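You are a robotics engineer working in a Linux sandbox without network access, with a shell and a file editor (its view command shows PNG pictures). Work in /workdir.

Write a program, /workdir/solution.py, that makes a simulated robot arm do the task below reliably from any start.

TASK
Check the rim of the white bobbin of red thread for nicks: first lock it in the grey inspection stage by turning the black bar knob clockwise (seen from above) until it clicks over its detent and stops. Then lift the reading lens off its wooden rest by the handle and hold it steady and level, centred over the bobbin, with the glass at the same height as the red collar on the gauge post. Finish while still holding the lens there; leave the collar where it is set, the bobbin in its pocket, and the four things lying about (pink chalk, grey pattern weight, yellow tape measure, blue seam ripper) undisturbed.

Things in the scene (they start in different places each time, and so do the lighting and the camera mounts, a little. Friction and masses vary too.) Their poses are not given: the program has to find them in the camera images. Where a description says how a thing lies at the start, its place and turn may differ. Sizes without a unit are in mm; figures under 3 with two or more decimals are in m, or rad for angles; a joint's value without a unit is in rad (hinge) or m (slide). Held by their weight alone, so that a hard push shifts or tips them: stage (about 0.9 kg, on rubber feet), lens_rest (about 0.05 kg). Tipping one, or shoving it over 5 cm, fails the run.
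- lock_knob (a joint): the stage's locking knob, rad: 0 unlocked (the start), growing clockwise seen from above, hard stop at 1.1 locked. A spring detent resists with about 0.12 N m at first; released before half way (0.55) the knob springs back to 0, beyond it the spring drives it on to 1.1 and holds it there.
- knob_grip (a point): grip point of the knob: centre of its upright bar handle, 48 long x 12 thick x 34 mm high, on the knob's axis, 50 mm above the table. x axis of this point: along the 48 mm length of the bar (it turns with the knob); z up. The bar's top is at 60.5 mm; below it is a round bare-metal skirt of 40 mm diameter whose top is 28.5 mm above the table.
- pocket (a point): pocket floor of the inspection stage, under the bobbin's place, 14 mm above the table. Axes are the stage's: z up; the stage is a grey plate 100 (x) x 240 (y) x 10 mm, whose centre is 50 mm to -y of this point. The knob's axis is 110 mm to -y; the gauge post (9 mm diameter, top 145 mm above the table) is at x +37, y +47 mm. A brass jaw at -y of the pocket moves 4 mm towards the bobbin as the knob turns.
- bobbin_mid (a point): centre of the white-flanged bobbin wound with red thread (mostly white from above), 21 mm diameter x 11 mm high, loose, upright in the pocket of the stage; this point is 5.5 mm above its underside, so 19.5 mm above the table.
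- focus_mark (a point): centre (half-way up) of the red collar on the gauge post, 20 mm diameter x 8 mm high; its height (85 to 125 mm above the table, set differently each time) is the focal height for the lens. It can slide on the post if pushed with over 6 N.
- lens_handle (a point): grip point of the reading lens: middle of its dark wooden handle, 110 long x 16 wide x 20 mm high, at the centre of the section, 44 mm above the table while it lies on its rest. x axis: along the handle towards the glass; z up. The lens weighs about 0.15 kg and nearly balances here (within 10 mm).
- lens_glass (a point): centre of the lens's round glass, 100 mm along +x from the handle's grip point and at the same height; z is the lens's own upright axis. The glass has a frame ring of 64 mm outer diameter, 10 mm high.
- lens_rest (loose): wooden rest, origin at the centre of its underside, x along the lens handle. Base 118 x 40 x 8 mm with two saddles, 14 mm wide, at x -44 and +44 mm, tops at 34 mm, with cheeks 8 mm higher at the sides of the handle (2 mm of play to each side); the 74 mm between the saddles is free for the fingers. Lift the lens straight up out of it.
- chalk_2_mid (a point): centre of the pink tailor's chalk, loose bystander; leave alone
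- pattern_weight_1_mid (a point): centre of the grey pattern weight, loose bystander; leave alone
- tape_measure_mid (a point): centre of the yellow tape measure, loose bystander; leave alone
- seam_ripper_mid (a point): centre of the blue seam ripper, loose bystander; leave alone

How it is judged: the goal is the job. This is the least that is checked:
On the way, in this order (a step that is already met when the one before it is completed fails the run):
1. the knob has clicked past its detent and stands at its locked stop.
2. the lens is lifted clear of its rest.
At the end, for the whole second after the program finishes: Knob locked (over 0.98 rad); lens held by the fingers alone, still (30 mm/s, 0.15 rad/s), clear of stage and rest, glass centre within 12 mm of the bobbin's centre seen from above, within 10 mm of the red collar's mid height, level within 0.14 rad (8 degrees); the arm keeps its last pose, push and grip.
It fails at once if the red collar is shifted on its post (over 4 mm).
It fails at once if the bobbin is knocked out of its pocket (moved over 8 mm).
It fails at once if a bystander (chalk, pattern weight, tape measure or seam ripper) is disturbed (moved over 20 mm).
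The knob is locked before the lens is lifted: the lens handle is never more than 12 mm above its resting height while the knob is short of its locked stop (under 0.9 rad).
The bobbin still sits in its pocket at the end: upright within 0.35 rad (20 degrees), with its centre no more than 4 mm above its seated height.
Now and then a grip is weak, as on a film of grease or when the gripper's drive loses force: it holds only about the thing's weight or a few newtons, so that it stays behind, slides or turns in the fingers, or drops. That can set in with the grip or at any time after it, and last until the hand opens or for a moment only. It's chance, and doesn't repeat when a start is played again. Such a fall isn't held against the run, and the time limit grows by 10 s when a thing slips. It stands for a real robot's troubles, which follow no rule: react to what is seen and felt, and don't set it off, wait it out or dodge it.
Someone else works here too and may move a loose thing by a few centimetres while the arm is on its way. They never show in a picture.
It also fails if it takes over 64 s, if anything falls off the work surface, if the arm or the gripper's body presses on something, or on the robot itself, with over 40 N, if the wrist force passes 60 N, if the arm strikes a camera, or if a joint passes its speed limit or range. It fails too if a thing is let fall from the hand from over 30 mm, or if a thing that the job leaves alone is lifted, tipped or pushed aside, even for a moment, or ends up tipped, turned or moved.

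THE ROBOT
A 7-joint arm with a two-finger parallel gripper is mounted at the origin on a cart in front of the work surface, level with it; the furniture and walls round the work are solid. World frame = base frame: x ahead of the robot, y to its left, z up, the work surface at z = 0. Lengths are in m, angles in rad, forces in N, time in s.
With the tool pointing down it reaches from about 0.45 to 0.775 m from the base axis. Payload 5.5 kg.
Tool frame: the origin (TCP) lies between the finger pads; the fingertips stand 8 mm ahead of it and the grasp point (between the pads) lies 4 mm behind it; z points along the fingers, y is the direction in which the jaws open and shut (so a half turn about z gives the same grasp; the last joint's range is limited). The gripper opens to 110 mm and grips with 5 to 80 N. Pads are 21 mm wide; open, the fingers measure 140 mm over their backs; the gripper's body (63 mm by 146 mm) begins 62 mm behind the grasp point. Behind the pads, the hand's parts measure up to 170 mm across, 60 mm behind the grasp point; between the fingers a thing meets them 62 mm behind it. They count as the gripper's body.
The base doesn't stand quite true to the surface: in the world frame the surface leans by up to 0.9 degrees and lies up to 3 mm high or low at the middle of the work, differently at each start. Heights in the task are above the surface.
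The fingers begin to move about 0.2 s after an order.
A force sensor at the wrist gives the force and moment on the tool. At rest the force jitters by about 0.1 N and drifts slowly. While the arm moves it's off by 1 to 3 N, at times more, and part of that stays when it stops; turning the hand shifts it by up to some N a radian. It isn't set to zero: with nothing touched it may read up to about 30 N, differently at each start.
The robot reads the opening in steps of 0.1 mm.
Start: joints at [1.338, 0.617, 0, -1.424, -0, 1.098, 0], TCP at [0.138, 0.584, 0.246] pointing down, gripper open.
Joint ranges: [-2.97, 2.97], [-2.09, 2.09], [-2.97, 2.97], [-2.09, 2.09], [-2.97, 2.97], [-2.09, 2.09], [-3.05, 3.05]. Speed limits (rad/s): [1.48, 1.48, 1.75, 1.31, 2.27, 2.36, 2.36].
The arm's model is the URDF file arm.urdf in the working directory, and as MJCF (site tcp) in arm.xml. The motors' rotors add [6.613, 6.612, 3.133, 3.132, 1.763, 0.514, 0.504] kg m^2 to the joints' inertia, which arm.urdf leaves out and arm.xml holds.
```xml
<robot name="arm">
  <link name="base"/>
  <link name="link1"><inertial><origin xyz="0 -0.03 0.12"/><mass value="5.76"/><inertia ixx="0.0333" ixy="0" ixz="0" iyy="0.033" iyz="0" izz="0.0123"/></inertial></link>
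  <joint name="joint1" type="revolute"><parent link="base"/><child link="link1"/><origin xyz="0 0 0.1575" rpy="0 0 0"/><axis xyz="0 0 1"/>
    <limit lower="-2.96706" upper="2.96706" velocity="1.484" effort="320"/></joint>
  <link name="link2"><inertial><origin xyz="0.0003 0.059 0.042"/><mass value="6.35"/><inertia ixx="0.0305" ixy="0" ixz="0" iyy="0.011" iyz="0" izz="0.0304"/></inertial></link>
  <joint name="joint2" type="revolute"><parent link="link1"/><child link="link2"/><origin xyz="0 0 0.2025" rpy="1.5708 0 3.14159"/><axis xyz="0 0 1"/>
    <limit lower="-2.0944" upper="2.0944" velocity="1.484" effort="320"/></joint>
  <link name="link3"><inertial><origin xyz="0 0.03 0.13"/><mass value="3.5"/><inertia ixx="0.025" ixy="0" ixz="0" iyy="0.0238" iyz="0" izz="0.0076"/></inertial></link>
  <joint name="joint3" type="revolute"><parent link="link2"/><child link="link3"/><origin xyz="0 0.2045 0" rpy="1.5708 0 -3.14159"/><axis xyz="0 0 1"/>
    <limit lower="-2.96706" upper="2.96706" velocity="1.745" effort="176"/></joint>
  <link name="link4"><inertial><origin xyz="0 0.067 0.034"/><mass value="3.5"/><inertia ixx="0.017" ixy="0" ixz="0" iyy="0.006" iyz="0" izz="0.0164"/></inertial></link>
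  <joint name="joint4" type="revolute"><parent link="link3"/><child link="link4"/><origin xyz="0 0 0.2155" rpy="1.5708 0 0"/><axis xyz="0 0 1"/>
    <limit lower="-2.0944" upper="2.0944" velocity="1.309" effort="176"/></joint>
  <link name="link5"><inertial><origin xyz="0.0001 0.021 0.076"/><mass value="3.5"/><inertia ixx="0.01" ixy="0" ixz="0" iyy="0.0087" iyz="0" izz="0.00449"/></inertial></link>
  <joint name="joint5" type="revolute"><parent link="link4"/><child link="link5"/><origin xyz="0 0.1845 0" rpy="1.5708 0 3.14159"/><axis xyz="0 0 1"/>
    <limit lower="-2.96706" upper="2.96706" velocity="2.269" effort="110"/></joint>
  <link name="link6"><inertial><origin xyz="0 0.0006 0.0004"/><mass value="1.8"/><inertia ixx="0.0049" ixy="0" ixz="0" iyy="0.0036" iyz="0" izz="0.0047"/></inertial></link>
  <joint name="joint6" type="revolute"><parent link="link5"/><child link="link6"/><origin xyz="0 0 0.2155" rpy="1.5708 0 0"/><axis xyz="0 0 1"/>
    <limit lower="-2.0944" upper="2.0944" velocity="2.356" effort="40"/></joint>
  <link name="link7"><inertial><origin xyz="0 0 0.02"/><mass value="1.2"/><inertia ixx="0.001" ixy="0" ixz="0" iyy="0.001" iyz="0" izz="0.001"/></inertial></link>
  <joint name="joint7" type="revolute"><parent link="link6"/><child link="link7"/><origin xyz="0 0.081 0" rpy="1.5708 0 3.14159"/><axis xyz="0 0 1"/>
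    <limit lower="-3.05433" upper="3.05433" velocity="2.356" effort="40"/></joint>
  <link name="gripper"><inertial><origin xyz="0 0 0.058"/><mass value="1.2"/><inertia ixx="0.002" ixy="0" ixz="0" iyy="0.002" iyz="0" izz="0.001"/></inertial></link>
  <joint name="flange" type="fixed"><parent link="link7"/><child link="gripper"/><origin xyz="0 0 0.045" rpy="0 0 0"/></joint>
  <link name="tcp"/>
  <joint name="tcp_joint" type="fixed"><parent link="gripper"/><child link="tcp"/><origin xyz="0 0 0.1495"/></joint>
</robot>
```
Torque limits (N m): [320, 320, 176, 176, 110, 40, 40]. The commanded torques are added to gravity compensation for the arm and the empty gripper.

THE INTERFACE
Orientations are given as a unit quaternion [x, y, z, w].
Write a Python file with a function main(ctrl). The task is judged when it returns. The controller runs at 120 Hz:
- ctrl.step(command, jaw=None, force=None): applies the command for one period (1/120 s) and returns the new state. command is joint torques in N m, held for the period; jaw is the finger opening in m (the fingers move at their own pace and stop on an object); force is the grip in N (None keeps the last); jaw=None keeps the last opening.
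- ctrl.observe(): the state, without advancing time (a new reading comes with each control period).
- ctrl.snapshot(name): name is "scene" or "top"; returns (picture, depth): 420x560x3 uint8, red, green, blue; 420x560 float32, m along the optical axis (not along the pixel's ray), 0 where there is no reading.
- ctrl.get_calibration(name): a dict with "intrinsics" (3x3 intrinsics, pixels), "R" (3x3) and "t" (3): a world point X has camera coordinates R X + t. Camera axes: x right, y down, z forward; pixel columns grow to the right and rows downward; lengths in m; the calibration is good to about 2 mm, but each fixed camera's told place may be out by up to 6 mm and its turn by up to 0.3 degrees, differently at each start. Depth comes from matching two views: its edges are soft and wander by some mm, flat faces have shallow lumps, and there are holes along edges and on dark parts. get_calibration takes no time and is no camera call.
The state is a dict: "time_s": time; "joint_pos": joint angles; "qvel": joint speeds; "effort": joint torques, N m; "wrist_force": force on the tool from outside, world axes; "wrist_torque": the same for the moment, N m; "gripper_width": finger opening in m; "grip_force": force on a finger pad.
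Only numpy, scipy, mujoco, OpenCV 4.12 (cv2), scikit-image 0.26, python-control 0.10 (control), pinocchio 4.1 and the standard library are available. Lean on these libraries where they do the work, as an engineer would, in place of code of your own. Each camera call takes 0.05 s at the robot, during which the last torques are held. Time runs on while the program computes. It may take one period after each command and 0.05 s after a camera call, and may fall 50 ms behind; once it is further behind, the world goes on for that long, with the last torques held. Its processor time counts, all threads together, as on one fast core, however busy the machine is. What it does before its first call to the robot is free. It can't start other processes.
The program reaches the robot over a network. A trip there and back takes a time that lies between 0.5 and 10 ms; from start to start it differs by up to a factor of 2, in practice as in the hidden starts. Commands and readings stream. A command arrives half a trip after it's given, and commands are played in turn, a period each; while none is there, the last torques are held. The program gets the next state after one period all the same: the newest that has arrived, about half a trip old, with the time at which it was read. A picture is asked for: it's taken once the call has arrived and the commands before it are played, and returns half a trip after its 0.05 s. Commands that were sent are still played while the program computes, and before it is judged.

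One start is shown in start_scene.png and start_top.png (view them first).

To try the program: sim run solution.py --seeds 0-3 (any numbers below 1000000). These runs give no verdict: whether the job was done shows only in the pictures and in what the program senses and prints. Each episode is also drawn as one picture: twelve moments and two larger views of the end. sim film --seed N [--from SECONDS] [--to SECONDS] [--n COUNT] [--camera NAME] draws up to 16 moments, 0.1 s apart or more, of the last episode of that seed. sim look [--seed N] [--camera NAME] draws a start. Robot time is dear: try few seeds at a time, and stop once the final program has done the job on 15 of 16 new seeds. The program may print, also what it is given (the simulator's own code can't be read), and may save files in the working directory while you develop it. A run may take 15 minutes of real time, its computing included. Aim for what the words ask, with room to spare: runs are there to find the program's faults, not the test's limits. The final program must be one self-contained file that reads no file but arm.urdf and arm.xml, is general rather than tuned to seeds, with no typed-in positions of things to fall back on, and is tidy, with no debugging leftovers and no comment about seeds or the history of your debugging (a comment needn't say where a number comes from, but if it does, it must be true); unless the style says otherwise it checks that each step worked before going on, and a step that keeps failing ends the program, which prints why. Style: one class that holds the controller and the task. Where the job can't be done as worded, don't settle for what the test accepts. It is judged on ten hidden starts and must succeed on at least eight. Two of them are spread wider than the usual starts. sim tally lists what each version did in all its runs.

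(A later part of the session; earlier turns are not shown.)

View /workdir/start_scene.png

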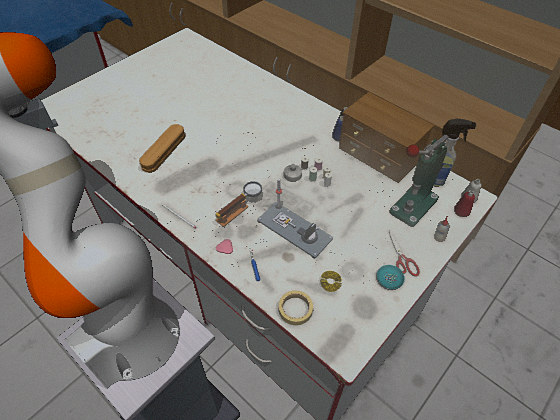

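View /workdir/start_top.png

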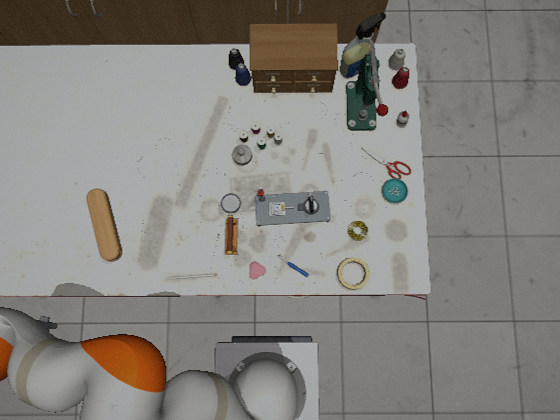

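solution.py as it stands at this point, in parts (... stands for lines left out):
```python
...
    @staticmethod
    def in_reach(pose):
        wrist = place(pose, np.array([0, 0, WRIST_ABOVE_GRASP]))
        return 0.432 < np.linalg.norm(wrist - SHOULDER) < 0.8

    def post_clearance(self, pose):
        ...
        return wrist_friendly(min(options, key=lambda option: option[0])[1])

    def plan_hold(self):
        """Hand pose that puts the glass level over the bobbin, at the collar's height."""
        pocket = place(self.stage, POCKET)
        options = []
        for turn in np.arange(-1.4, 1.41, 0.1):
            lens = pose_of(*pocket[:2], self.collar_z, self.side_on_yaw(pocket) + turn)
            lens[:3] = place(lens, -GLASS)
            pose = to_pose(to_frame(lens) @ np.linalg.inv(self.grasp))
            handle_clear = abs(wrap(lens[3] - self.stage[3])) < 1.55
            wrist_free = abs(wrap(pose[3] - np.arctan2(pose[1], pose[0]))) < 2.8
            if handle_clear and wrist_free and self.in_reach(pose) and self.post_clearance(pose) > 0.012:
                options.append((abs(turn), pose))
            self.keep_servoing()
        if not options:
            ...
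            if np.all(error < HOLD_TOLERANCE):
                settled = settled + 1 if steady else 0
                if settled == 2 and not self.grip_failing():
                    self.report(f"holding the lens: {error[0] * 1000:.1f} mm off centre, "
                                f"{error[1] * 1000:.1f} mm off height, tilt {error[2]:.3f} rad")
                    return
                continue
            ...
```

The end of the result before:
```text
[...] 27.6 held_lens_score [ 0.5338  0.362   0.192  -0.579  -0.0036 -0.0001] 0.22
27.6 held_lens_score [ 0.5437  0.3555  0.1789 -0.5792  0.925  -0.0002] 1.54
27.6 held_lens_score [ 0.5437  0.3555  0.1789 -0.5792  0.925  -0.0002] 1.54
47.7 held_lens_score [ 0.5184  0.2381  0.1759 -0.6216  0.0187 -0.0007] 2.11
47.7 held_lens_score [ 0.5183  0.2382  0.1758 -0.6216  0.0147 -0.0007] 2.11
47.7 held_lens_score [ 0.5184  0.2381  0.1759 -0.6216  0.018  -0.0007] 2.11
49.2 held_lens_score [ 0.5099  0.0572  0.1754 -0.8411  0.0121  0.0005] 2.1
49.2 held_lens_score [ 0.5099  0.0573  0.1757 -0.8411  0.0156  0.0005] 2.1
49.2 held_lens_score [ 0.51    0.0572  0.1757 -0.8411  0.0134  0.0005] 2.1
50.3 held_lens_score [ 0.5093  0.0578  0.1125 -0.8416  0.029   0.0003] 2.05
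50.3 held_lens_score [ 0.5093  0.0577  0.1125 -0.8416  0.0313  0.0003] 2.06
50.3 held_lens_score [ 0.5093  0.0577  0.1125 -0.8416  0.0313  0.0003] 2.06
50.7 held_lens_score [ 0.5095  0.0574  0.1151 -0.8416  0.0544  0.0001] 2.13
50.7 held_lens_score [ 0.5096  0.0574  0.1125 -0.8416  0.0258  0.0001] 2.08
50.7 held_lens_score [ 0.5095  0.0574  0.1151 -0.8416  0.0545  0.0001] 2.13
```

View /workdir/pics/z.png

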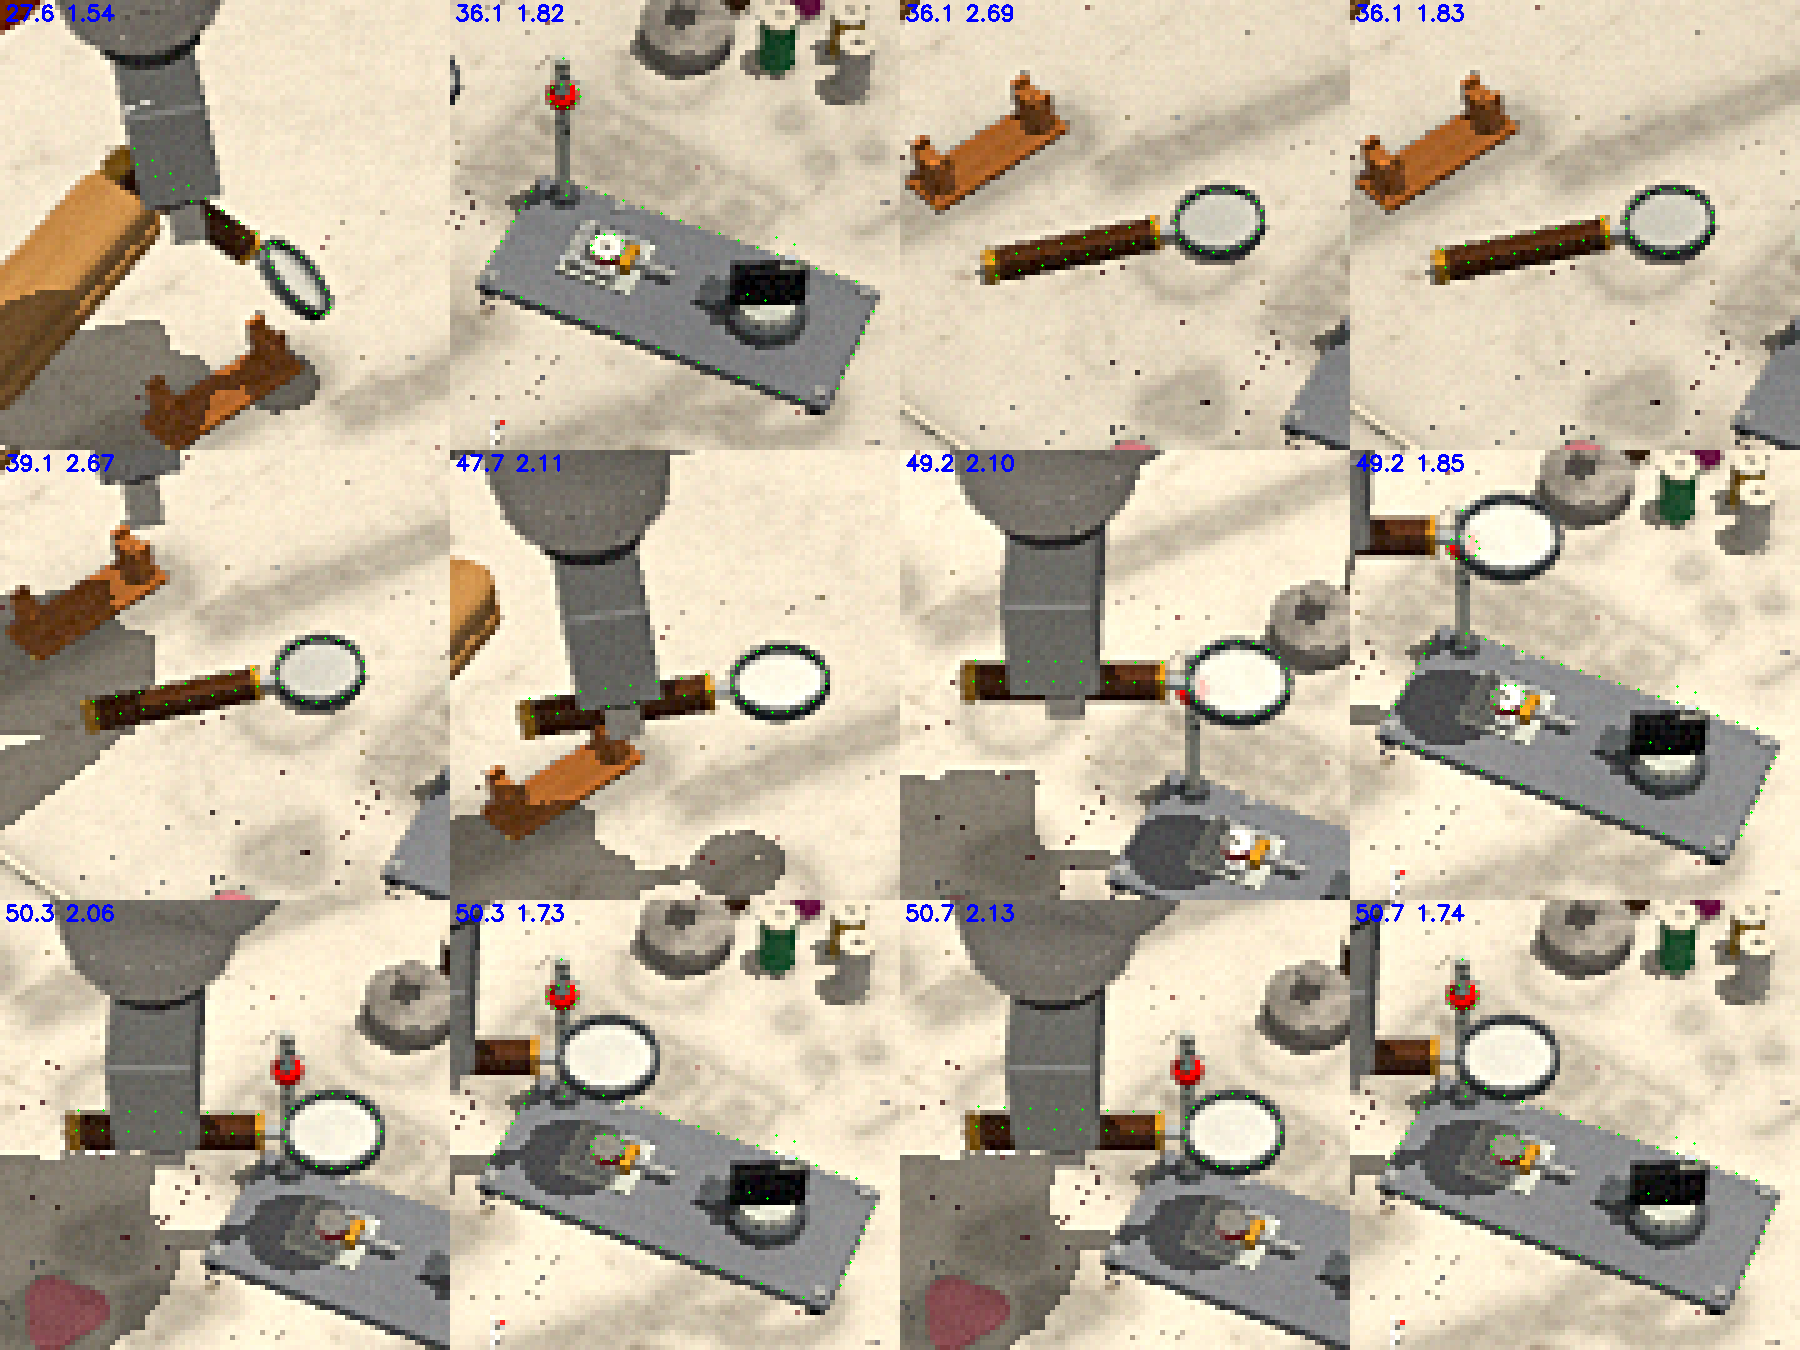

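```bash
cd /workdir; python3 - <<'E'
s=open('solution.py').read()
def rep(a,b):
    global s
    assert a in s,a
    s=s.replace(a,b)
rep("np.arange(-1.4, 1.41, 0.1)","np.arange(-1.4, 3.2, 0.1)")
rep("options.append((abs(turn), pose))","options.append((abs(np.sin(turn)) + 0.3 * abs(turn), pose))")
rep("return 0.432 <","return 0.428 <")
rep('''                    self.report(f"holding the lens: {error[0] * 1000:.1f} mm off centre, "
                                f"{error[1] * 1000:.1f} mm off height, tilt {error[2]:.3f} rad")''','''                    self.report(f"holding the lens steady, seen {error[0] * 1000:.1f} mm off centre "
                                f"and {error[1] * 1000:.1f} mm off height")''')
rep('at the collar\'s height."""\n        pocket','at the collar\'s height.\n\n        Of the headings that keep clear of the post, it takes the one seen best.\n        """\n        pocket')
open('solution.py','w').write(s)
E
cat solution.py | sed -n 1,330p
```

```bash
cd /workdir; sed -n '440,$p' solution.py; awk 'length>105{print FILENAME": "FNR}' solution.py
```

```text
"""Lock the inspection stage, then hold the reading lens over the bobbin.

Everything is worked out in the table frame (the world frame leaned to match the
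work surface). A pose is [x, y, z, yaw, pitch, roll]. The hand frame has its origin
at the grasp point, z up along the fingers and y along the jaws' travel.

Things are found by fitting their known shapes to both cameras' pictures. Gripping
the knob tells where it really is, which takes out the cameras' mounting errors.
"""
import itertools
import time
from types import SimpleNamespace

import cv2
import mujoco
import numpy as np
from scipy.optimize import differential_evolution
from scipy.spatial.transform import Rotation

DT = 1 / 120
BANDWIDTH = 16.0                       # of the joint servo, rad/s
JOINT_SPEEDS = 0.75 * np.array([1.48, 1.48, 1.75, 1.31, 2.27, 2.36, 2.36])
IK_JOINTS = [0, 1, 3, 4, 5, 6]         # joint 3 stays put, which keeps the elbow up
HAND_IN_TOOL = np.array([[-1, 0, 0, 0], [0, 1, 0, 0], [0, 0, -1, -0.004], [0, 0, 0, 1]])
FINGERTIP = 0.012                      # below the grasp point
SHOULDER = np.array([0.0, 0.0, 0.36])
WRIST_ABOVE_GRASP = 0.2715
TRAVEL_Z = 0.18                        # fingers and lens pass over the gauge post
DANGLE_Z = 0.30                        # so does a lens that hangs from the fingers
MAX_LEAN = 0.5                         # of the hand, rad
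CAMERAS = ("top", "scene")
WORK_MIDDLE = np.array([0.6, 0.0, 0.0])
WORK_HALF_SIZE = np.array([0.26, 0.52])

# Stage frame: origin on the table under the knob's axis.
PLATE_MIDDLE = np.array([0.0, 0.060, 0.010])
PLATE_HALF_SIZE = (0.050, 0.120)
POCKET = np.array([0.0, 0.110, 0.0])
POST = np.array([0.037, 0.157, 0.0])
POST_TOP = 0.145
KNOB_GRIP_Z = 0.050
KNOB_WIDTHS = (0.0095, 0.0145)         # jaw openings with the bar held by its sides
KNOB_END_WIDTHS = (0.044, 0.052)       # and by its ends
KNOB_STOP = 1.1

# Lens frame: origin in the middle of the handle, x towards the glass.
GLASS = np.array([0.100, 0.0, 0.0])
RING_TIP = np.array([0.132, 0.0, -0.005])
HANDLE_END = np.array([-0.055, 0.0, -0.010])
HANDLE_WIDTHS = (0.0135, 0.027)        # jaw openings with the handle held, square or askew
SQUARE_WIDTH = 0.017                   # at most, with the pads flat on the handle's sides
LENS_REST_Z = 0.044
LENS_TABLE_Z = 0.010

KNOB_GRIP = 20.0                       # N
LENS_GRIP = 50.0
HOLD_TOLERANCE = (0.004, 0.004, 0.06)  # off centre, off height, tilt
FLAT_SPREAD = np.array([0.016, 0.016, 0, 0.12, 0, 0])  # range of a shape fit on the table
MIN_STAGE_SCORE = 1.05                 # of a shape fit, for the thing to count as seen
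MIN_LYING_SCORE = 1.7
MIN_HELD_SCORE = 1.25
TRIES = 5


class Setback(Exception):
    """A step went wrong and may be tried again."""


class Failure(Exception):
    """The job cannot be completed."""


def wrap(angle, period=2 * np.pi):
    return (angle + period / 2) % period - period / 2


def pose_of(x=0.0, y=0.0, z=0.0, yaw=0.0, pitch=0.0, roll=0.0):
    return np.array([x, y, z, yaw, pitch, roll])


def to_frame(pose):
    """4x4 transform of a pose, or a stack of them."""
    frame = np.zeros(pose.shape[:-1] + (4, 4))
    frame[..., :3, :3] = Rotation.from_euler("ZYX", pose[..., 3:]).as_matrix()
    frame[..., :3, 3] = pose[..., :3]
    frame[..., 3, 3] = 1
    return frame


def to_pose(frame):
    return np.r_[frame[:3, 3], Rotation.from_matrix(frame[:3, :3]).as_euler("ZYX")]


def place(pose, points):
    frame = to_frame(pose)
    return points @ frame[:3, :3].T + frame[:3, 3]


def at_height(pose, z):
    return np.r_[pose[:2], z, pose[3:]]


def shift(before, after, point):
    """How far a frame's origin or one of its points has moved, whichever is more."""
    change = after - before
    return max(np.linalg.norm(change[:, 3]), np.linalg.norm(change @ np.r_[point, 1]))


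def wrist_friendly(pose, clockwise_turn=0.0):
    """The pose, or the same grasp half a turn round if the last joint needs that."""
    wrist = wrap(np.arctan2(pose[1], pose[0]) - pose[3])
    if -2.5 < wrist < 2.5 - clockwise_turn:
        return pose
    return to_pose(to_frame(pose) @ to_frame(pose_of(yaw=np.pi)))


def lies_on_rest(lens):
    return np.allclose(lens[[2, 4, 5]], [LENS_REST_Z, 0, 0], atol=1e-4)


def lattice(*axes):
    return np.array(list(itertools.product(*axes)), float)


def circle(radius, z, count):
    angles = np.linspace(0, 2 * np.pi, count, endpoint=False)
    return np.c_[radius * np.cos(angles), radius * np.sin(angles), np.full(count, z)]


def plate_outline(offset, count):
    """Points along the plate's four top edges, moved outwards by offset."""
    x, y = PLATE_HALF_SIZE
    sides = lattice([-x - offset, x + offset], np.linspace(-0.85, 0.85, 2 * count) * y, [0])
    ends = lattice(np.linspace(-0.65, 0.65, count) * x, [-y - offset, y + offset], [0])
    return np.vstack([sides, ends]) + PLATE_MIDDLE


def ramp(value, low, high):
    return np.clip((value - low) / (high - low), 0, 1)


def evidence(values):
    """Mean over the cameras and points in sight, shrunk when few of them are."""
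    seen = np.isfinite(values).sum(axis=(0, 2))
    return np.nansum(values, axis=(0, 2)) / np.maximum(seen, 0.6 * values.shape[2])


class BobbinInspection:
    def __init__(self, ctrl):
        cv2.setNumThreads(1)
        self.model = mujoco.MjModel.from_xml_path("arm.xml")
        self.model.opt.gravity[:] = 0
        self.data = mujoco.MjData(self.model)
        self.ctrl = ctrl
        self.state = ctrl.observe()
        self.last_tick = time.process_time()
        self.table = np.eye(4)         # table frame in the world
        self.q_ref = np.array(self.state["joint_pos"])
        self.qvel_ref = np.zeros(7)
        self.load_torque = np.zeros(7)
        self.target = self.hand()
        self.home = self.target.copy()
        self.jaw = self.grip = None
        self.wrench = self.raw_wrench()
        self.wrench_zero = self.wrench.copy()
        self.cameras = {}
        self.views = []                # feature maps of the last look
        self.overview = None           # the last top view with the arm out of the way
        self.knob_tried = False
        self.stage = self.lens = self.collar_z = None
        self.grasp = None              # lens frame in the hand frame

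    # ------------------------------------------------------------------ control

    def kinematics(self, q):
        """Hand frame in the world."""
        self.data.qpos[:] = q
        mujoco.mj_kinematics(self.model, self.data)
        tool = np.eye(4)
        tool[:3, :3] = self.data.site("tcp").xmat.reshape(3, 3)
        tool[:3, 3] = self.data.site("tcp").xpos
        return tool @ HAND_IN_TOOL

    def hand(self):
        return to_pose(np.linalg.inv(self.table) @ self.kinematics(self.state["joint_pos"]))

    def solve_ik(self, pose, near):
        """Joint angles for a hand pose, starting from angles near it."""
        goal = self.table @ to_frame(pose)
        q = near.copy()
        jacobian = np.zeros((6, 7))
        for _ in range(2):
            frame = self.kinematics(q)
            mujoco.mj_comPos(self.model, self.data)
            mujoco.mj_jac(self.model, self.data, jacobian[:3], jacobian[3:],
                          frame[:3, 3].copy(), self.model.body("gripper").id)
            turn = Rotation.from_matrix(goal[:3, :3] @ frame[:3, :3].T).as_rotvec()
            error = np.r_[goal[:3, 3] - frame[:3, 3], turn]
            q[IK_JOINTS] += np.linalg.solve(jacobian[:, IK_JOINTS], error)
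        if np.any(np.abs(q) > self.model.jnt_range[:, 1] - 0.015) or q[3] > -0.25:
            raise Failure("the hand's path leads out of the arm's reach")
        return q

    def raw_wrench(self):
        return np.r_[self.state["wrist_force"], self.state["wrist_torque"]]

    def contact(self):
        """Smoothed force and moment on the hand since the last tare."""
        return self.wrench - self.wrench_zero

    def tare(self):
        readings = []
        for _ in range(18):
            self.tick()
            readings.append(self.raw_wrench())
        self.wrench_zero = np.mean(readings, axis=0)

    def send(self, torque):
        self.state = self.ctrl.step(torque, jaw=self.jaw, force=self.grip)
        self.wrench += 0.3 * (self.raw_wrench() - self.wrench)
        self.last_tick = time.process_time()

    def tick(self):
        """One period of computed-torque control towards the target pose."""
        q_ref = self.solve_ik(self.target, self.q_ref)
        qvel_ref = (q_ref - self.q_ref) / DT
        qacc_ref = np.clip((qvel_ref - self.qvel_ref) / DT, -8, 8)
        spring = BANDWIDTH ** 2 * (self.q_ref - self.state["joint_pos"])
        damper = 1.7 * BANDWIDTH * (self.qvel_ref - self.state["qvel"])
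        self.q_ref, self.qvel_ref = q_ref, qvel_ref
        self.data.qpos[:] = self.state["joint_pos"]
        self.data.qvel[:] = self.state["qvel"]
        self.data.qacc[:] = qacc_ref + spring + damper
        mujoco.mj_inverse(self.model, self.data)
        spring_torque = np.zeros(7)
        mujoco.mj_mulM(self.model, self.data, spring_torque, spring)
        self.load_torque = np.clip(self.load_torque + 2.5 * DT * spring_torque, -3, 3)
        self.send(self.data.qfrc_inverse + self.load_torque)

    def keep_servoing(self):
        """Called between pieces of a long computation so that the arm stays put."""
        if time.process_time() - self.last_tick > 0.7 * DT:
            self.tick()

    def wait(self, seconds):
        for _ in range(round(seconds / DT)):
            self.tick()

    def move(self, goal, speed=0.45, stop=None):
        """Minimum-jerk move that arcs round the base. False if stop() cut it short."""
        def polar(pose):
            bearing = np.arctan2(pose[1], pose[0])
            return np.r_[np.hypot(*pose[:2]), bearing, pose[2], wrap(pose[3] - bearing), pose[4:]]

        def pose_at(phase):
            share = phase ** 3 * (10 - 15 * phase + 6 * phase ** 2)
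            radius, bearing, z, yaw, pitch, roll = start + share * change
            return pose_of(radius * np.cos(bearing), radius * np.sin(bearing), z,
                           yaw + bearing, pitch, roll)

        start = polar(self.target)
        change = polar(goal) - start
        path = [self.q_ref]
        for phase in np.linspace(0, 1, 13)[1:]:
            path.append(self.solve_ik(pose_at(phase), path[-1]))
        joint_steps = abs(np.diff(path, axis=0))
        length = np.linalg.norm(change[:3] * [1, start[0], 1])
        duration = max(1.875 * length / speed, np.sqrt(5.8 * length / 1.5), 0.15,
                       len(joint_steps) * np.max(joint_steps / JOINT_SPEEDS),
                       np.sqrt(5.8 * joint_steps.sum(axis=0).max() / 6))
        braking_time = max(0.03, 0.7 * speed)
        phase, rate, stopped = 0.0, 1.0, False
        while phase < 1 and rate > 0:
            phase = min(1.0, phase + rate * DT / duration)
            self.target = pose_at(phase)
            self.tick()
            stopped = stopped or (stop is not None and stop())
            if stopped:
                rate -= DT / braking_time
        return not stopped

    def rise(self, z=TRAVEL_Z):
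        if self.target[2] < z - 0.001:
            self.move(at_height(self.target, z))

    def descend(self, goal, speed=0.09, limit=6.0):
        """Guarded move. False if the hand met something on the way."""
        self.tare()
        return self.move(goal, speed, stop=lambda: np.linalg.norm(self.contact()[:3]) > limit)

    def close_jaws(self, widths, start, speed):
        """Close gently from start, letting the hand centre on the part. True once it is held."""
        self.tare()
        self.jaw = start
        across = to_frame(self.target)[:2, 1]
        held_for = 0.0
        deadline = self.state["time_s"] + (start - widths[0]) / speed + 0.9
        while self.state["time_s"] < deadline:
            push = across @ self.contact()[:2]
            if abs(push) < 1.5:
                self.jaw = max(0.0, self.jaw - speed * DT)
            else:
                deadline += 0.8 * DT
            drift = 0.0045 * (push - np.clip(push, -0.4, 0.4))
            self.target[:2] += DT * np.clip(drift, -0.02, 0.02) * across
            self.q_ref = self.solve_ik(self.target, self.q_ref)    # not fed forward, as that would ring
            self.tick()
            held_for = held_for + DT if self.gripping(widths) else 0.0
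            if held_for > 0.3:
                self.jaw = 0.0
                return True
        return False

    def take_hold(self, name, widths, start, speed):
        """Close on a part, opening and closing again if the grip is not firm."""
        opening = self.jaw
        for _ in range(2):
            if self.close_jaws(widths, start, speed):
                return
            self.report(f"no firm grip on the {name}; opening again")
            self.jaw = opening
            self.wait(0.45)
        raise Setback(f"the jaws do not close firmly on the {name}")

    def gripping(self, widths):
        return (widths[0] < self.state["gripper_width"] < widths[1]
                and self.state["grip_force"] > 0.5 * self.grip)

    def jaws_occupied(self):
        return self.state["gripper_width"] > 0.008
```

```text
                 + 0.2 * evidence(ramp(bobbin, 0, 0.15))
                 + 0.2 * ramp(evidence(probe("red", post)), 0, 0.1))
        if rough:
            return score
        plate, inner, outer = (probe("light", plate_outline(offset, 12))
                               for offset in (-0.007, -0.003, 0.001))
        edge = ramp(abs(outer - plate), 0.02, 0.25) - ramp(abs(inner - plate), 0.02, 0.25)
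        return score + evidence(edge)

    def lens_score(self, views, frames, rough=False):
        """How well candidate frames match the lens; a rough score forgives small errors."""
        def probe(feature, points):
            return self.sample(views, feature, frames, points)

        handle = lattice(np.linspace(-0.044, 0.044, 8), [-0.004, 0.004], [0.008])
        surface = np.vstack([handle[::2], GLASS + circle(0.015, 0.003, 8)])
        heights = frames[:, 2, :3] @ surface.T + frames[:, 2, 3:]
        score = (0.5 * evidence(probe("wood", handle))
                 - 0.5 * evidence(probe("wood", GLASS + circle(0.02, 0.003, 8)))
                 + 0.4 * evidence(ramp(abs(probe("height", surface) - heights), 0.03, 0.01)))
        if rough:
            rim = np.min([probe("light", GLASS + circle(radius, 0.003, 10))
                          for radius in (0.024, 0.028, 0.032, 0.036)], axis=0)
            glass = probe("light", GLASS + circle(0.015, 0.003, 10))
            return score + 0.6 * evidence(ramp(glass - rim, 0, 0.4))
        rim = (probe("light", GLASS + circle(0.0245, 0.0035, 32))
               - probe("light", GLASS + circle(0.030, 0.0035, 32)))
        caps = lattice([-0.056, -0.052, 0.054, 0.057], [-0.005, 0, 0.005], [0.009])
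        return score + evidence(np.tanh(rim / 0.8)) + 0.5 * evidence(probe("brass", caps))

    def lying_lens_score(self, views, frames, rough=False):
        """The lens's score plus its dark handle between two brass caps, which shows at any roll."""
        axis = lattice(np.linspace(-0.044, 0.044, 10), [0], [0])
        handle = (self.sample(views, "wood", frames, axis)
                  * ramp(self.sample(views, "light", frames, axis), -0.3, -0.8))
        near = np.vstack([np.eye(3), -np.eye(3)]) * (0.006 if rough else 0.003)
        caps = [evidence(self.sample(views, "brass", frames, near + [x, 0, 0.003])
                         .max(axis=2, keepdims=True)) for x in (-0.055, 0.057)]
        return (self.lens_score(views, frames, rough)
                + 0.5 * evidence(handle) + 0.5 * np.minimum(*caps))

    def held_lens_score(self, views, frames, rough=False):
        """The lens's score plus the outline of its dark handle, seen side-on in mid air."""
        along = [-0.05, -0.046, -0.042, -0.038, 0.038, 0.042, 0.046, 0.05]
        inside, outside = (self.sample(views, "light", frames, lattice(along, [0], [-z, z]))
                           for z in (0.0135, 0.0205))
        return self.lens_score(views, frames, rough) + 0.5 * evidence(np.tanh(outside - inside))

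    def fit(self, score, frame, spread, views=None):
        """Best frame within spread (a pose, in the thing's own axes) of frame, and its score."""
        free = spread > 0

        def frames(shares):
            steps = np.zeros((len(shares), 6))
            steps[:, free] = shares * spread[free]
            return frame @ to_frame(steps)

        def cost(shares):
            self.keep_servoing()
            return -score(views or self.views, frames(shares.T))

        count = int(free.sum())
        result = differential_evolution(
            cost, [(-1, 1)] * count, x0=np.zeros(count), popsize=16, maxiter=8 * count, tol=0.001,
            recombination=0.9, mutation=(0.4, 0.8), vectorized=True, updating="deferred",
            polish=False, rng=0)
        return frames(result.x[None])[0], -result.fun

    def candidates(self, select, heights):
        """Level frames at every yaw, on the places in the work area that select(view) picks."""
        places = []
        for view in self.views:
            chosen = select(view)
            points = view.camera.eye + view.camera.rays[chosen] * view.depth[chosen][:, None]
            inside = np.all(np.abs(points - WORK_MIDDLE)[:, :2] < WORK_HALF_SIZE, axis=1)
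            places.append(points[inside, :2])
        places = np.unique(np.round(np.vstack(places) / 0.01), axis=0) * 0.01
        turns = to_frame(lattice([0], [0], heights, np.arange(-np.pi, np.pi, 0.1), [0], [0]))
        frames = np.tile(turns, (len(places), 1, 1))
        frames[:, :2, 3] = np.repeat(places, len(turns), axis=0)
        return frames

    def search(self, score, frames, spread, last=None):
        """Best fit, and its score, from the most promising frame and the last known one."""
        starts = [] if last is None else [last]
        rough = []
        for first in range(0, len(frames), 300):
            rough.extend(score(self.views, frames[first:first + 300], rough=True))
            self.keep_servoing()
        if rough:
            starts.append(frames[np.argmax(rough)])
        if not starts:
            return None, 0.0
        best, _ = max((self.fit(score, start, spread) for start in starts), key=lambda fit: fit[1])
        return self.fit(score, best, spread / 2)

    def locate(self, score, min_score, frames, spread, known):
        """A thing's pose: the known one unless another fits clearly better. None if not seen."""
        last = None
        if known is not None:          # it is near by, and may look dim in the arm's shadow
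            last, min_score = to_frame(known), 0.8 * min_score
            frames = frames[np.linalg.norm(frames[:, :2, 3] - known[:2], axis=1) < 0.12]
        frame, quality = self.search(score, frames, spread, last)
        if quality < min_score:
            return None
        if known is not None and self.fit(score, last, spread / 4)[1] > quality - 0.2:
            return known
        return to_pose(frame)

    def locate_stage(self):
        def dark_knob(view):
            return (abs(view.height - KNOB_GRIP_Z) < 0.018) & (view.light < -0.5) & (view.wood < 0.5)

        return self.locate(self.stage_score, MIN_STAGE_SCORE, self.candidates(dark_knob, [0]),
                           FLAT_SPREAD, self.stage)

    def find_stage(self):
        """Update the stage's pose from the last look. False if it is not seen."""
        pose = self.locate_stage()
        if pose is not None:
            self.stage = pose
        return pose is not None

    def track_stage(self):
        """Follow the stage while the lens is over it; from elsewhere the arm may hide it."""
        glass = place(to_pose(to_frame(self.target) @ self.grasp), GLASS)
        if np.linalg.norm((place(self.stage, POCKET) - glass)[:2]) < 0.05 and not self.find_stage():
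            self.report("the stage is not seen; going by where it last was")

    def lens_candidates(self, heights):
        def dark_wood(view):
            return ((view.wood > 0.7) & (view.light < -0.45)
                    & (view.height > heights[0] - 0.008) & (view.height < heights[-1] + 0.022))

        return self.candidates(dark_wood, heights)

    def find_lens(self):
        """Update the lying lens's place and heading from the last look. False if not seen."""
        frames = self.lens_candidates([LENS_REST_Z if self.lens is None else self.lens[2]])
        pose = self.locate(self.lying_lens_score, MIN_LYING_SCORE, frames, FLAT_SPREAD, self.lens)
        if pose is not None and pose is not self.lens:
            self.lens = self.refine(self.lens_score, pose) if lies_on_rest(pose) else pose
        return pose is not None

    def find_fallen_lens(self):
        """As find_lens, for a lens that may lie at any height and tilt."""
        frames = self.lens_candidates([0.012, 0.027, 0.042, 0.055])
        frame, _ = self.search(self.lying_lens_score, frames, FLAT_SPREAD)
        if frame is None:
            return False
        spread = pose_of(0.008, 0.018, 0.02, 0.3, 0.35, 0.6)
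        fits = []
        for roll in (0, -0.7, 0.7, -1.2, 1.2):
            start, _ = self.fit(self.lying_lens_score, frame @ to_frame(pose_of(roll=roll)), spread)
            fits.append(self.fit(self.lying_lens_score, start, spread / 3))
        frame, quality = max(fits, key=lambda fit: fit[1])
        if quality < MIN_LYING_SCORE:
            return False
        self.lens = to_pose(frame)
        for z in (LENS_REST_Z, LENS_TABLE_Z):
            if np.all(abs(self.lens[[2, 4, 5]] - [z, 0, 0]) < [0.006, 0.07, 0.1]):
                self.lens = self.refine(self.lens_score, pose_of(*self.lens[:2], z, self.lens[3]))
        return True

    def refine(self, score, pose, views=None):
        return to_pose(self.fit(score, to_frame(pose), FLAT_SPREAD, views)[0])

    def find_lens_in_hand(self):
        """The lens's frame in the hand frame, or None. The pads leave it three freedoms."""
        self.look(["scene"])
        hand = to_frame(self.hand())
        last = hand @ self.grasp
        turns = to_frame(lattice([0], [0], [0], [0], np.arange(-1.7, 1.7, 0.08), [0]))
        slides = to_frame(lattice(np.arange(-0.03, 0.05, 0.01), [0], [-0.008, 0], [0], [0], [0]))
        frames = (hand @ turns[:, None] @ self.grasp @ slides).reshape(-1, 4, 4)
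        frame, quality = self.search(self.held_lens_score, frames,
                                     pose_of(x=0.01, z=0.012, pitch=0.14), last)
        if quality < MIN_HELD_SCORE:
            return None
        # A turn in the pads would swing the glass; without that, a small one is only noise.
        swing = (frame - last)[:3] @ np.r_[GLASS, 1]
        if abs(swing @ last[:3, 2]) < 0.005 and frame[:3, 0] @ last[:3, 0] > np.cos(0.09):
            frame[:3] = np.c_[last[:3, :3], last[:3, 3] + swing]
        return np.linalg.inv(hand) @ frame

    def lens_unmoved(self):
        """Whether the wood that shows beside the hand is where it was in the last look."""
        before = [view for view in self.views if view.camera is self.cameras["scene"]]
        self.look(["scene"])
        area = lattice(np.arange(-0.11, 0.11, 0.004), np.arange(-0.06, 0.06, 0.004), [-0.01])
        old, new = self.sample(before + self.views, "wood", to_frame(self.lens[None]), area)
        return np.sum(abs(new - old) > 0.6) < 12 + 0.12 * np.sum(np.maximum(old, new) > 0.6)

    def align_cameras(self):
        """Shift, turn and scale each camera a little so that they agree on stage and lens."""
        def landmark(view, score, pose, point):
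            return complex(*place(self.refine(score, pose, [view]), point)[:2])

        seen = np.array([[landmark(view, self.stage_score, self.stage, PLATE_MIDDLE),
                          landmark(view, self.lens_score, self.lens, GLASS / 2)]
                         for view in self.views])
        mean_stage, mean_lens = seen.mean(axis=0)
        for view, (stage, lens) in zip(self.views, seen):
            span, camera = lens - stage, view.camera
            gain = 1 + (mean_lens - mean_stage - span) * span.conjugate() / (abs(span) ** 2 + 0.02)
            similarity = abs(gain) * Rotation.from_euler("z", np.angle(gain)).as_matrix()
            camera.eye = (similarity @ (camera.eye - [stage.real, stage.imag, 0])
                          + [mean_stage.real, mean_stage.imag, 0])
            camera.projection = camera.projection @ np.linalg.inv(similarity)
            camera.rays = cv2.transform(camera.rays, similarity)

    def measure_collar(self):
        """Height of the red collar, from its two flanks beside the post in the slanting view."""
        view = self.views[CAMERAS.index("scene")]
        foot = place(self.stage, POST)
        sight = foot - view.camera.eye
        heights = np.arange(0.06, 0.15, 0.001)
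        frames = to_frame(np.array([pose_of(*foot[:2], z, np.arctan2(sight[1], sight[0]))
                                    for z in heights]))
        flanks = lattice([0], [-0.009, -0.0075, -0.006, 0.006, 0.0075, 0.009], [0])
        redness = evidence(self.sample([view], "red", frames, flanks))
        if redness.max() < 0.3:
            raise Setback("the red collar is not seen on the gauge post")
        return np.average(heights, weights=np.maximum(redness - 0.25 * redness.max(), 0))

    def knob_looks_locked(self):
        """Which of its two resting positions the black bar has in the last look."""
        frames = to_frame(np.array([self.stage, self.stage - pose_of(yaw=KNOB_STOP)]))
        bar = lattice(np.linspace(-0.023, 0.023, 12), [-0.004, 0.004], [0.04, 0.048, 0.056])
        unlocked, locked = evidence(self.sample(self.views, "light", frames, bar))
        return locked < unlocked

    # ----------------------------------------------------------------- planning

    @staticmethod
    def in_reach(pose):
        wrist = place(pose, np.array([0, 0, WRIST_ABOVE_GRASP]))
        return 0.428 < np.linalg.norm(wrist - SHOULDER) < 0.8

    def post_clearance(self, pose):
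        """Gap between the gauge post and the hand's body, seen from above."""
        post = np.linalg.inv(to_frame(pose)) @ np.r_[place(self.stage, POST)[:2], POST_TOP, 1]
        return np.max(np.abs(post[:2]) - [0.032, 0.085]) - 0.005

    def side_on_yaw(self, point):
        """Heading at which the scene camera sees a held lens from the side."""
        sight = point[:2] - self.cameras["scene"].eye[:2]
        return np.arctan2(sight[1], sight[0]) - np.pi / 2

    def upright_hand(self, point, heading):
        """Pose of the upright hand at point that gives the held lens a heading."""
        return pose_of(*point[:3], heading + (0 if self.grasp[1, 1] > 0 else np.pi))

    def plan_grasp(self):
        """Hand pose on the handle: near its middle, the fingers and the body in free space."""
        on_rest = lies_on_rest(self.lens)
        fingers = lattice([-0.01, 0, 0.01], [-0.03, -0.024, -0.018, 0.018, 0.024, 0.03], [0])
        on_edge = abs(self.lens[5]) > 1.15
        tilts = np.clip([self.lens[4], 0 if on_edge else self.lens[5]], -MAX_LEAN, MAX_LEAN)
        options = []
        for along, lean in lattice(np.arange(-0.04, 0.041, 0.005), [1, 0.5, 0]):
            pose = pose_of(*place(self.lens, np.array([along, 0, -0.002 if on_rest else 0.002])),
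                           self.lens[3], *(lean * tilts))
            pose[2] = max(pose[2], FINGERTIP + 0.001 + 0.03 * abs(pose[5]))
            cost = abs(along) + 0.01 * (1 - lean) + 5 * max(0, 0.008 - self.post_clearance(pose))
            cost += 5 * max(0, pose[2] - self.lens[2] + along * self.lens[4] - 0.005)
            if on_rest:
                cost += 10 * max(0, abs(along) - 0.02)
            else:
                ground = self.sample([self.overview], "height", to_frame(pose[None]), fingers)
                cost += 4 * evidence(np.maximum(ground - pose[2] + 0.005, 0))[0]
            if self.in_reach(pose):
                options.append((cost, pose))
            self.keep_servoing()
        if not options:
            raise Failure("the lens lies out of reach")
        return wrist_friendly(min(options, key=lambda option: option[0])[1])

    def plan_hold(self):
        """Hand pose that puts the glass level over the bobbin, at the collar's height.

        Of the headings that keep clear of the post, it takes the one seen best.
        """
        pocket = place(self.stage, POCKET)
        options = []
        for turn in np.arange(-1.4, 3.2, 0.1):
            lens = pose_of(*pocket[:2], self.collar_z, self.side_on_yaw(pocket) + turn)
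            lens[:3] = place(lens, -GLASS)
            pose = to_pose(to_frame(lens) @ np.linalg.inv(self.grasp))
            handle_clear = abs(wrap(lens[3] - self.stage[3])) < 1.55
            wrist_free = abs(wrap(pose[3] - np.arctan2(pose[1], pose[0]))) < 2.8
            if handle_clear and wrist_free and self.in_reach(pose) and self.post_clearance(pose) > 0.012:
                options.append((abs(np.sin(turn)) + 0.3 * abs(turn), pose))
            self.keep_servoing()
        if not options:
            raise Setback("this grasp cannot bring the lens over the bobbin")
        return min(options, key=lambda option: option[0])[1]

    def plan_free_spot(self):
        """Pose for the lens on the nearest patch of bare table."""
        spots = lattice(np.arange(0.44, 0.72, 0.02), np.arange(-0.36, 0.4, 0.02), [0],
                        [self.side_on_yaw(self.target)], [0], [0])
        frames = to_frame(spots)
        patch = lattice(np.linspace(-0.085, 0.16, 18), np.linspace(-0.05, 0.05, 8), [0])
        cost = 30 * evidence(self.sample([self.overview], "clutter", frames, patch))
        cost += np.linalg.norm(spots[:, :2] - self.target[:2], axis=1)
        cost += 10 * (abs(np.linalg.norm(spots[:, :2], axis=1) - 0.6) > 0.12)
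        taken = np.vstack([place(self.stage, np.vstack([plate_outline(0, 4), POST])),
                           place(self.lens, lattice([-0.06, 0, 0.06], [0], [0]))])
        local = (taken - frames[:, None, :3, 3]) @ frames[:, :3, :3] - [0.04, 0, 0]
        cost += 10 * np.all(abs(local[..., :2]) < [0.13, 0.095], axis=2).any(axis=1)
        return spots[np.argmin(cost)]

    # --------------------------------------------------------------------- task

    def report(self, text):
        print(f"{self.state['time_s']:5.1f} s  {text}")

    def persist(self, goal, step, recover):
        """Run a step until it works, recovering from each setback."""
        for tries_left in reversed(range(TRIES)):
            try:
                return step()
            except Setback as setback:
                self.report(setback)
                if not tries_left:
                    raise Failure(f"could not {goal}: {setback}") from None
            recover()

    def survey(self):
        self.look()
        if not (self.find_stage() and self.find_lens()):
            raise Setback("the stage or the lens is not seen")
        self.align_cameras()
        self.stage = self.refine(self.stage_score, self.stage)
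        self.lens = self.refine(self.lens_score, self.lens)
        self.overview = self.views[CAMERAS.index("top")]
        self.collar_z = self.measure_collar()
        self.report(f"stage and lens found; the collar is at {self.collar_z * 1000:.0f} mm")

    def hover(self, pose):
        """Look at a thing from above it, standing back out of the scene camera's way."""
        self.rise()
        away = self.side_on_yaw(pose) + np.pi / 2
        above = pose_of(*pose[:2], TRAVEL_Z, pose[3])
        behind = above + 0.04 * pose_of(np.cos(away), np.sin(away))
        self.move(behind if self.in_reach(behind) else above, speed=0.7)
        self.look()

    def look_from_aside(self):
        """Look with the arm out of both cameras' way."""
        self.rise()
        self.move(self.home, speed=0.7)
        self.look()
        self.overview = self.views[CAMERAS.index("top")]

    def grip_knob(self):
        """Centre the hand on the bar's ends and then on its sides, so that turning drags nothing."""
        self.jaw, self.grip = 0.088, KNOB_GRIP
        self.hover(wrist_friendly(self.stage, np.pi / 2) - pose_of(yaw=np.pi / 2))
        seen = self.locate_stage()
        if seen is not None and np.linalg.norm(seen[:2] - self.stage[:2]) > 0.012:
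            raise Setback("the stage has been moved")
        sides = at_height(self.stage, KNOB_GRIP_Z)
        if self.knob_tried and self.knob_looks_locked():
            sides[3] -= KNOB_STOP - 0.04
        sides = wrist_friendly(sides, np.pi / 2)
        ends = sides + pose_of(z=0.005, yaw=-np.pi / 2)
        self.move(at_height(ends, 0.09))
        if not self.descend(ends):
            raise Setback("the fingers met something on the way to the knob")
        self.take_hold("knob's ends", KNOB_END_WIDTHS, start=0.08, speed=0.016)
        self.jaw = 0.086
        self.wait(0.3)
        self.move(np.r_[self.target[:2], sides[2:]])
        self.jaw = 0.046
        self.take_hold("knob", KNOB_WIDTHS, start=0.042, speed=0.016)

    def calibrate_by_touch(self):
        """The hand is on the knob's axis: shift all that was seen to agree with that."""
        error = self.hand()[:2] - self.stage[:2]
        if np.linalg.norm(error) > 0.018:
            raise Setback("the knob is not where it was seen")
        for position in (self.stage, self.lens, *(camera.eye for camera in self.cameras.values())):
            position[:2] += error
        self.report(f"knob gripped; cameras corrected by {np.linalg.norm(error) * 1000:.1f} mm")

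    def turn_knob(self):
        """Turn clockwise until the stop is felt. Returns the knob's angle there."""
        self.knob_tried = True
        turned = wrap(self.stage[3] - self.target[3], np.pi)
        rate, trend = 0.0, self.contact()[5]
        # The moment's zero wanders as the hand turns; the stop is a sharp rise above the trend.
        while self.contact()[5] - trend < (0.13 if turned > 0.95 else 0.4):
            trend += (self.contact()[5] - trend) * DT / 0.4
            if turned > KNOB_STOP + 0.12:
                raise Setback("the knob's stop was not felt")
            rate = min(rate + 2.5 * DT, np.clip(3 * (KNOB_STOP - turned), 0.12, 0.8))
            turned += rate * DT
            self.target[3] -= rate * DT
            self.tick()
        if turned < KNOB_STOP - 0.08:
            raise Setback(f"the knob stuck at {turned:.2f} rad")
        if not self.gripping(KNOB_WIDTHS):
            raise Setback("the knob has turned in the fingers")
        return turned

    def release_knob(self):
        self.jaw = 0.086
        self.move(self.target + pose_of(yaw=0.015))
        self.wait(0.25)
        self.rise()

    def lock_knob(self):
        self.grip_knob()
        self.calibrate_by_touch()
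        turned = self.turn_knob()
        self.release_knob()
        self.report(f"knob locked; its stop was felt at {turned:.2f} rad")

    def start_over_with_knob(self):
        self.release_knob()
        self.look_from_aside()
        if not self.find_stage():
            raise Failure("the stage is nowhere to be seen")
        self.stage = self.refine(self.stage_score, self.stage)

    def grip_failing(self):
        return not self.gripping(HANDLE_WIDTHS)

    def grip_lens(self):
        self.jaw, self.grip = 0.04, LENS_GRIP
        self.hover(self.plan_grasp())
        if not self.find_lens():
            raise Setback("the lens is not seen")
        grip = self.plan_grasp()
        if np.linalg.norm(grip[:2] - place(self.stage, POST)[:2]) < 0.13:
            self.move(at_height(grip, TRAVEL_Z))
        self.move(at_height(grip, max(grip[2] + 0.04, 0.08)))
        if lies_on_rest(self.lens):
            arrived = self.descend(grip, limit=4.0)
        else:                          # the fingertips may touch what the lens lies on
            arrived = (self.descend(grip + pose_of(z=0.014), limit=4.0)
                       and self.descend(grip, speed=0.025, limit=3.0))
        if not arrived:
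            if self.target[2] > grip[2] + 0.01:
                raise Setback("the fingers met something on the way to the handle")
            self.move(at_height(self.target, self.hand()[2] + 0.0015))
        if not self.lens_unmoved():
            raise Setback("the lens has been moved")
        self.take_hold("handle", HANDLE_WIDTHS, start=0.034, speed=0.04)

    def lift_lens(self):
        start = self.target.copy()
        grasp = to_pose(np.linalg.inv(to_frame(self.hand())) @ to_frame(self.lens))
        if not self.move(start + pose_of(z=0.04), speed=0.09, stop=self.grip_failing):
            if self.jaws_occupied():
                self.descend(start, speed=0.05, limit=4.0)
            raise Setback("the grip failed as the lens was lifted")
        askew = self.state["gripper_width"] > SQUARE_WIDTH
        self.grasp = to_frame(pose_of(grasp[0], 0, grasp[2], np.pi * round(grasp[3] / np.pi),
                                      grasp[4], np.clip(grasp[5], -1.4, 1.4) if askew else 0))
        self.report("lens lifted")

    def carry(self, goal, speed=0.35):
        """Move with the lens. False if that was cut short by a failing grip or a bump."""
        self.wrench_zero = self.wrench.copy()
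        return self.move(goal, speed, stop=lambda: (
            self.grip_failing() or np.linalg.norm(self.contact()[:3]) > 12))

    def check_grasp(self):
        """Measure how the lens sits in the fingers. True if that is as it was."""
        grasp = self.find_lens_in_hand()
        if self.state["gripper_width"] > SQUARE_WIDTH and not self.grip_failing():
            raise Setback("the handle is held askew")
        if grasp is None and self.jaws_occupied():
            self.rise(DANGLE_Z)
            self.move(self.upright_hand(self.target, self.side_on_yaw(self.target) - 0.7))
            grasp = self.find_lens_in_hand()
        if not self.jaws_occupied():
            raise Setback("the lens has dropped")
        if grasp is None:
            raise Setback("the lens is not seen in the hand")
        slip = shift(self.grasp, grasp, GLASS)
        self.grasp = grasp
        if self.grip_failing():
            raise Setback("the grip has gone weak")
        if abs(grasp[2, 0]) > 0.45 or abs(np.linalg.inv(grasp)[2, 3]) > 0.014:
            raise Setback("the lens has slipped too far in the fingers")
        return slip < 0.004

    def hold_error(self):
        """The glass's distance from the bobbin's axis and the collar's height, and its tilt."""
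        lens = to_frame(self.hand()) @ self.grasp
        error = place(to_pose(lens), GLASS) - place(self.stage, POCKET + [0, 0, self.collar_z])
        return np.array([np.linalg.norm(error[:2]), abs(error[2]), np.arccos(min(lens[2, 2], 1))])

    def present_lens(self):
        """Carry the lens over the post and down to its place, looking after each leg."""
        beside_post = np.linalg.norm(self.target[:2] - place(self.stage, POST)[:2]) < 0.17
        if self.carry(at_height(self.target, TRAVEL_Z if beside_post else max(self.target[2], 0.085))):
            self.carry(self.upright_hand(at_height(self.target, TRAVEL_Z), self.side_on_yaw(self.target)))
        settled = 0
        for _ in range(12):
            steady = self.check_grasp()
            self.track_stage()
            error = self.hold_error()
            if np.all(error < HOLD_TOLERANCE):
                settled = settled + 1 if steady else 0
                if settled == 2 and not self.grip_failing():
                    self.report(f"holding the lens steady, seen {error[0] * 1000:.1f} mm off centre "
                                f"and {error[1] * 1000:.1f} mm off height")
                    return
                continue
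            settled = 0
            goal = self.plan_hold()
            if np.linalg.norm(goal[:2] - self.target[:2]) < 0.012:
                self.carry(goal, speed=0.15)
                continue
            lowest = (to_frame(self.target) @ self.grasp @ np.r_[RING_TIP, 1])[2]
            height = max(TRAVEL_Z, self.target[2] + POST_TOP + 0.02 - lowest)
            if self.carry(at_height(self.target, height)):
                self.carry(at_height(goal, height))
        raise Setback("the lens does not settle over the bobbin")

    def inspect(self):
        self.grip_lens()
        self.lift_lens()
        self.present_lens()

    def lay_lens_down(self):
        """Stand the lens's lower end on bare table and let it swing level in a light grip."""
        spot = self.plan_free_spot()
        facing = np.sign(self.grasp[1, 1])
        tilt = np.arctan2(-self.grasp[2, 0], facing * self.grasp[0, 0])
        righting_roll = np.clip(np.arcsin(self.grasp[1, 2]), -MAX_LEAN, MAX_LEAN)
        end = RING_TIP if tilt > 0 else HANDLE_END
        lever = np.linalg.inv(self.grasp)[:3, 3] - end
        arc = []
        for pitch in np.linspace(tilt, 0, 2 + int(abs(tilt) / 0.35)):
            point = place(pose_of(*place(spot, end)[:2], 0, spot[3], pitch), lever)
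            point[2] = max(point[2], FINGERTIP + 0.004)
            arc.append(self.upright_hand(point, spot[3]) + pose_of(roll=righting_roll))
        self.rise(max(TRAVEL_Z, POST_TOP + arc[0][2] + 0.02))
        for pose in (at_height(arc[0], self.target[2]), arc[0] + pose_of(z=0.03)):
            if not self.move(pose, speed=0.35, stop=lambda: not self.jaws_occupied()):
                return
        self.descend(arc[0], speed=0.05, limit=3.0)
        if self.state["gripper_width"] < SQUARE_WIDTH:
            self.grip = 6
            self.wait(0.25)
            for pose in arc[1:]:
                self.move(pose, speed=0.12, stop=lambda: self.contact()[2] > 12)

    def start_over_with_lens(self):
        """Let go of the lens, clear the cameras' view and find where it lies now."""
        if self.grasp is not None and self.jaws_occupied():
            self.lay_lens_down()
        self.grasp = None
        self.jaw = 0.04
        self.wait(0.4)
        for _ in range(3):
            self.look_from_aside()
            self.find_stage()
            if self.find_fallen_lens():
                return
        raise Failure("the lens is nowhere to be seen")

    def run(self):
        try:
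            self.calibrate_table()
            self.persist("find the things", self.survey, lambda: self.wait(0.3))
            self.persist("lock the knob", self.lock_knob, self.start_over_with_knob)
            self.persist("hold the lens over the bobbin", self.inspect, self.start_over_with_lens)
        except Failure as failure:
            self.report(f"giving up: {failure}")
            self.halt()


def main(ctrl):
    BobbinInspection(ctrl).run()
solution.py: 941
```

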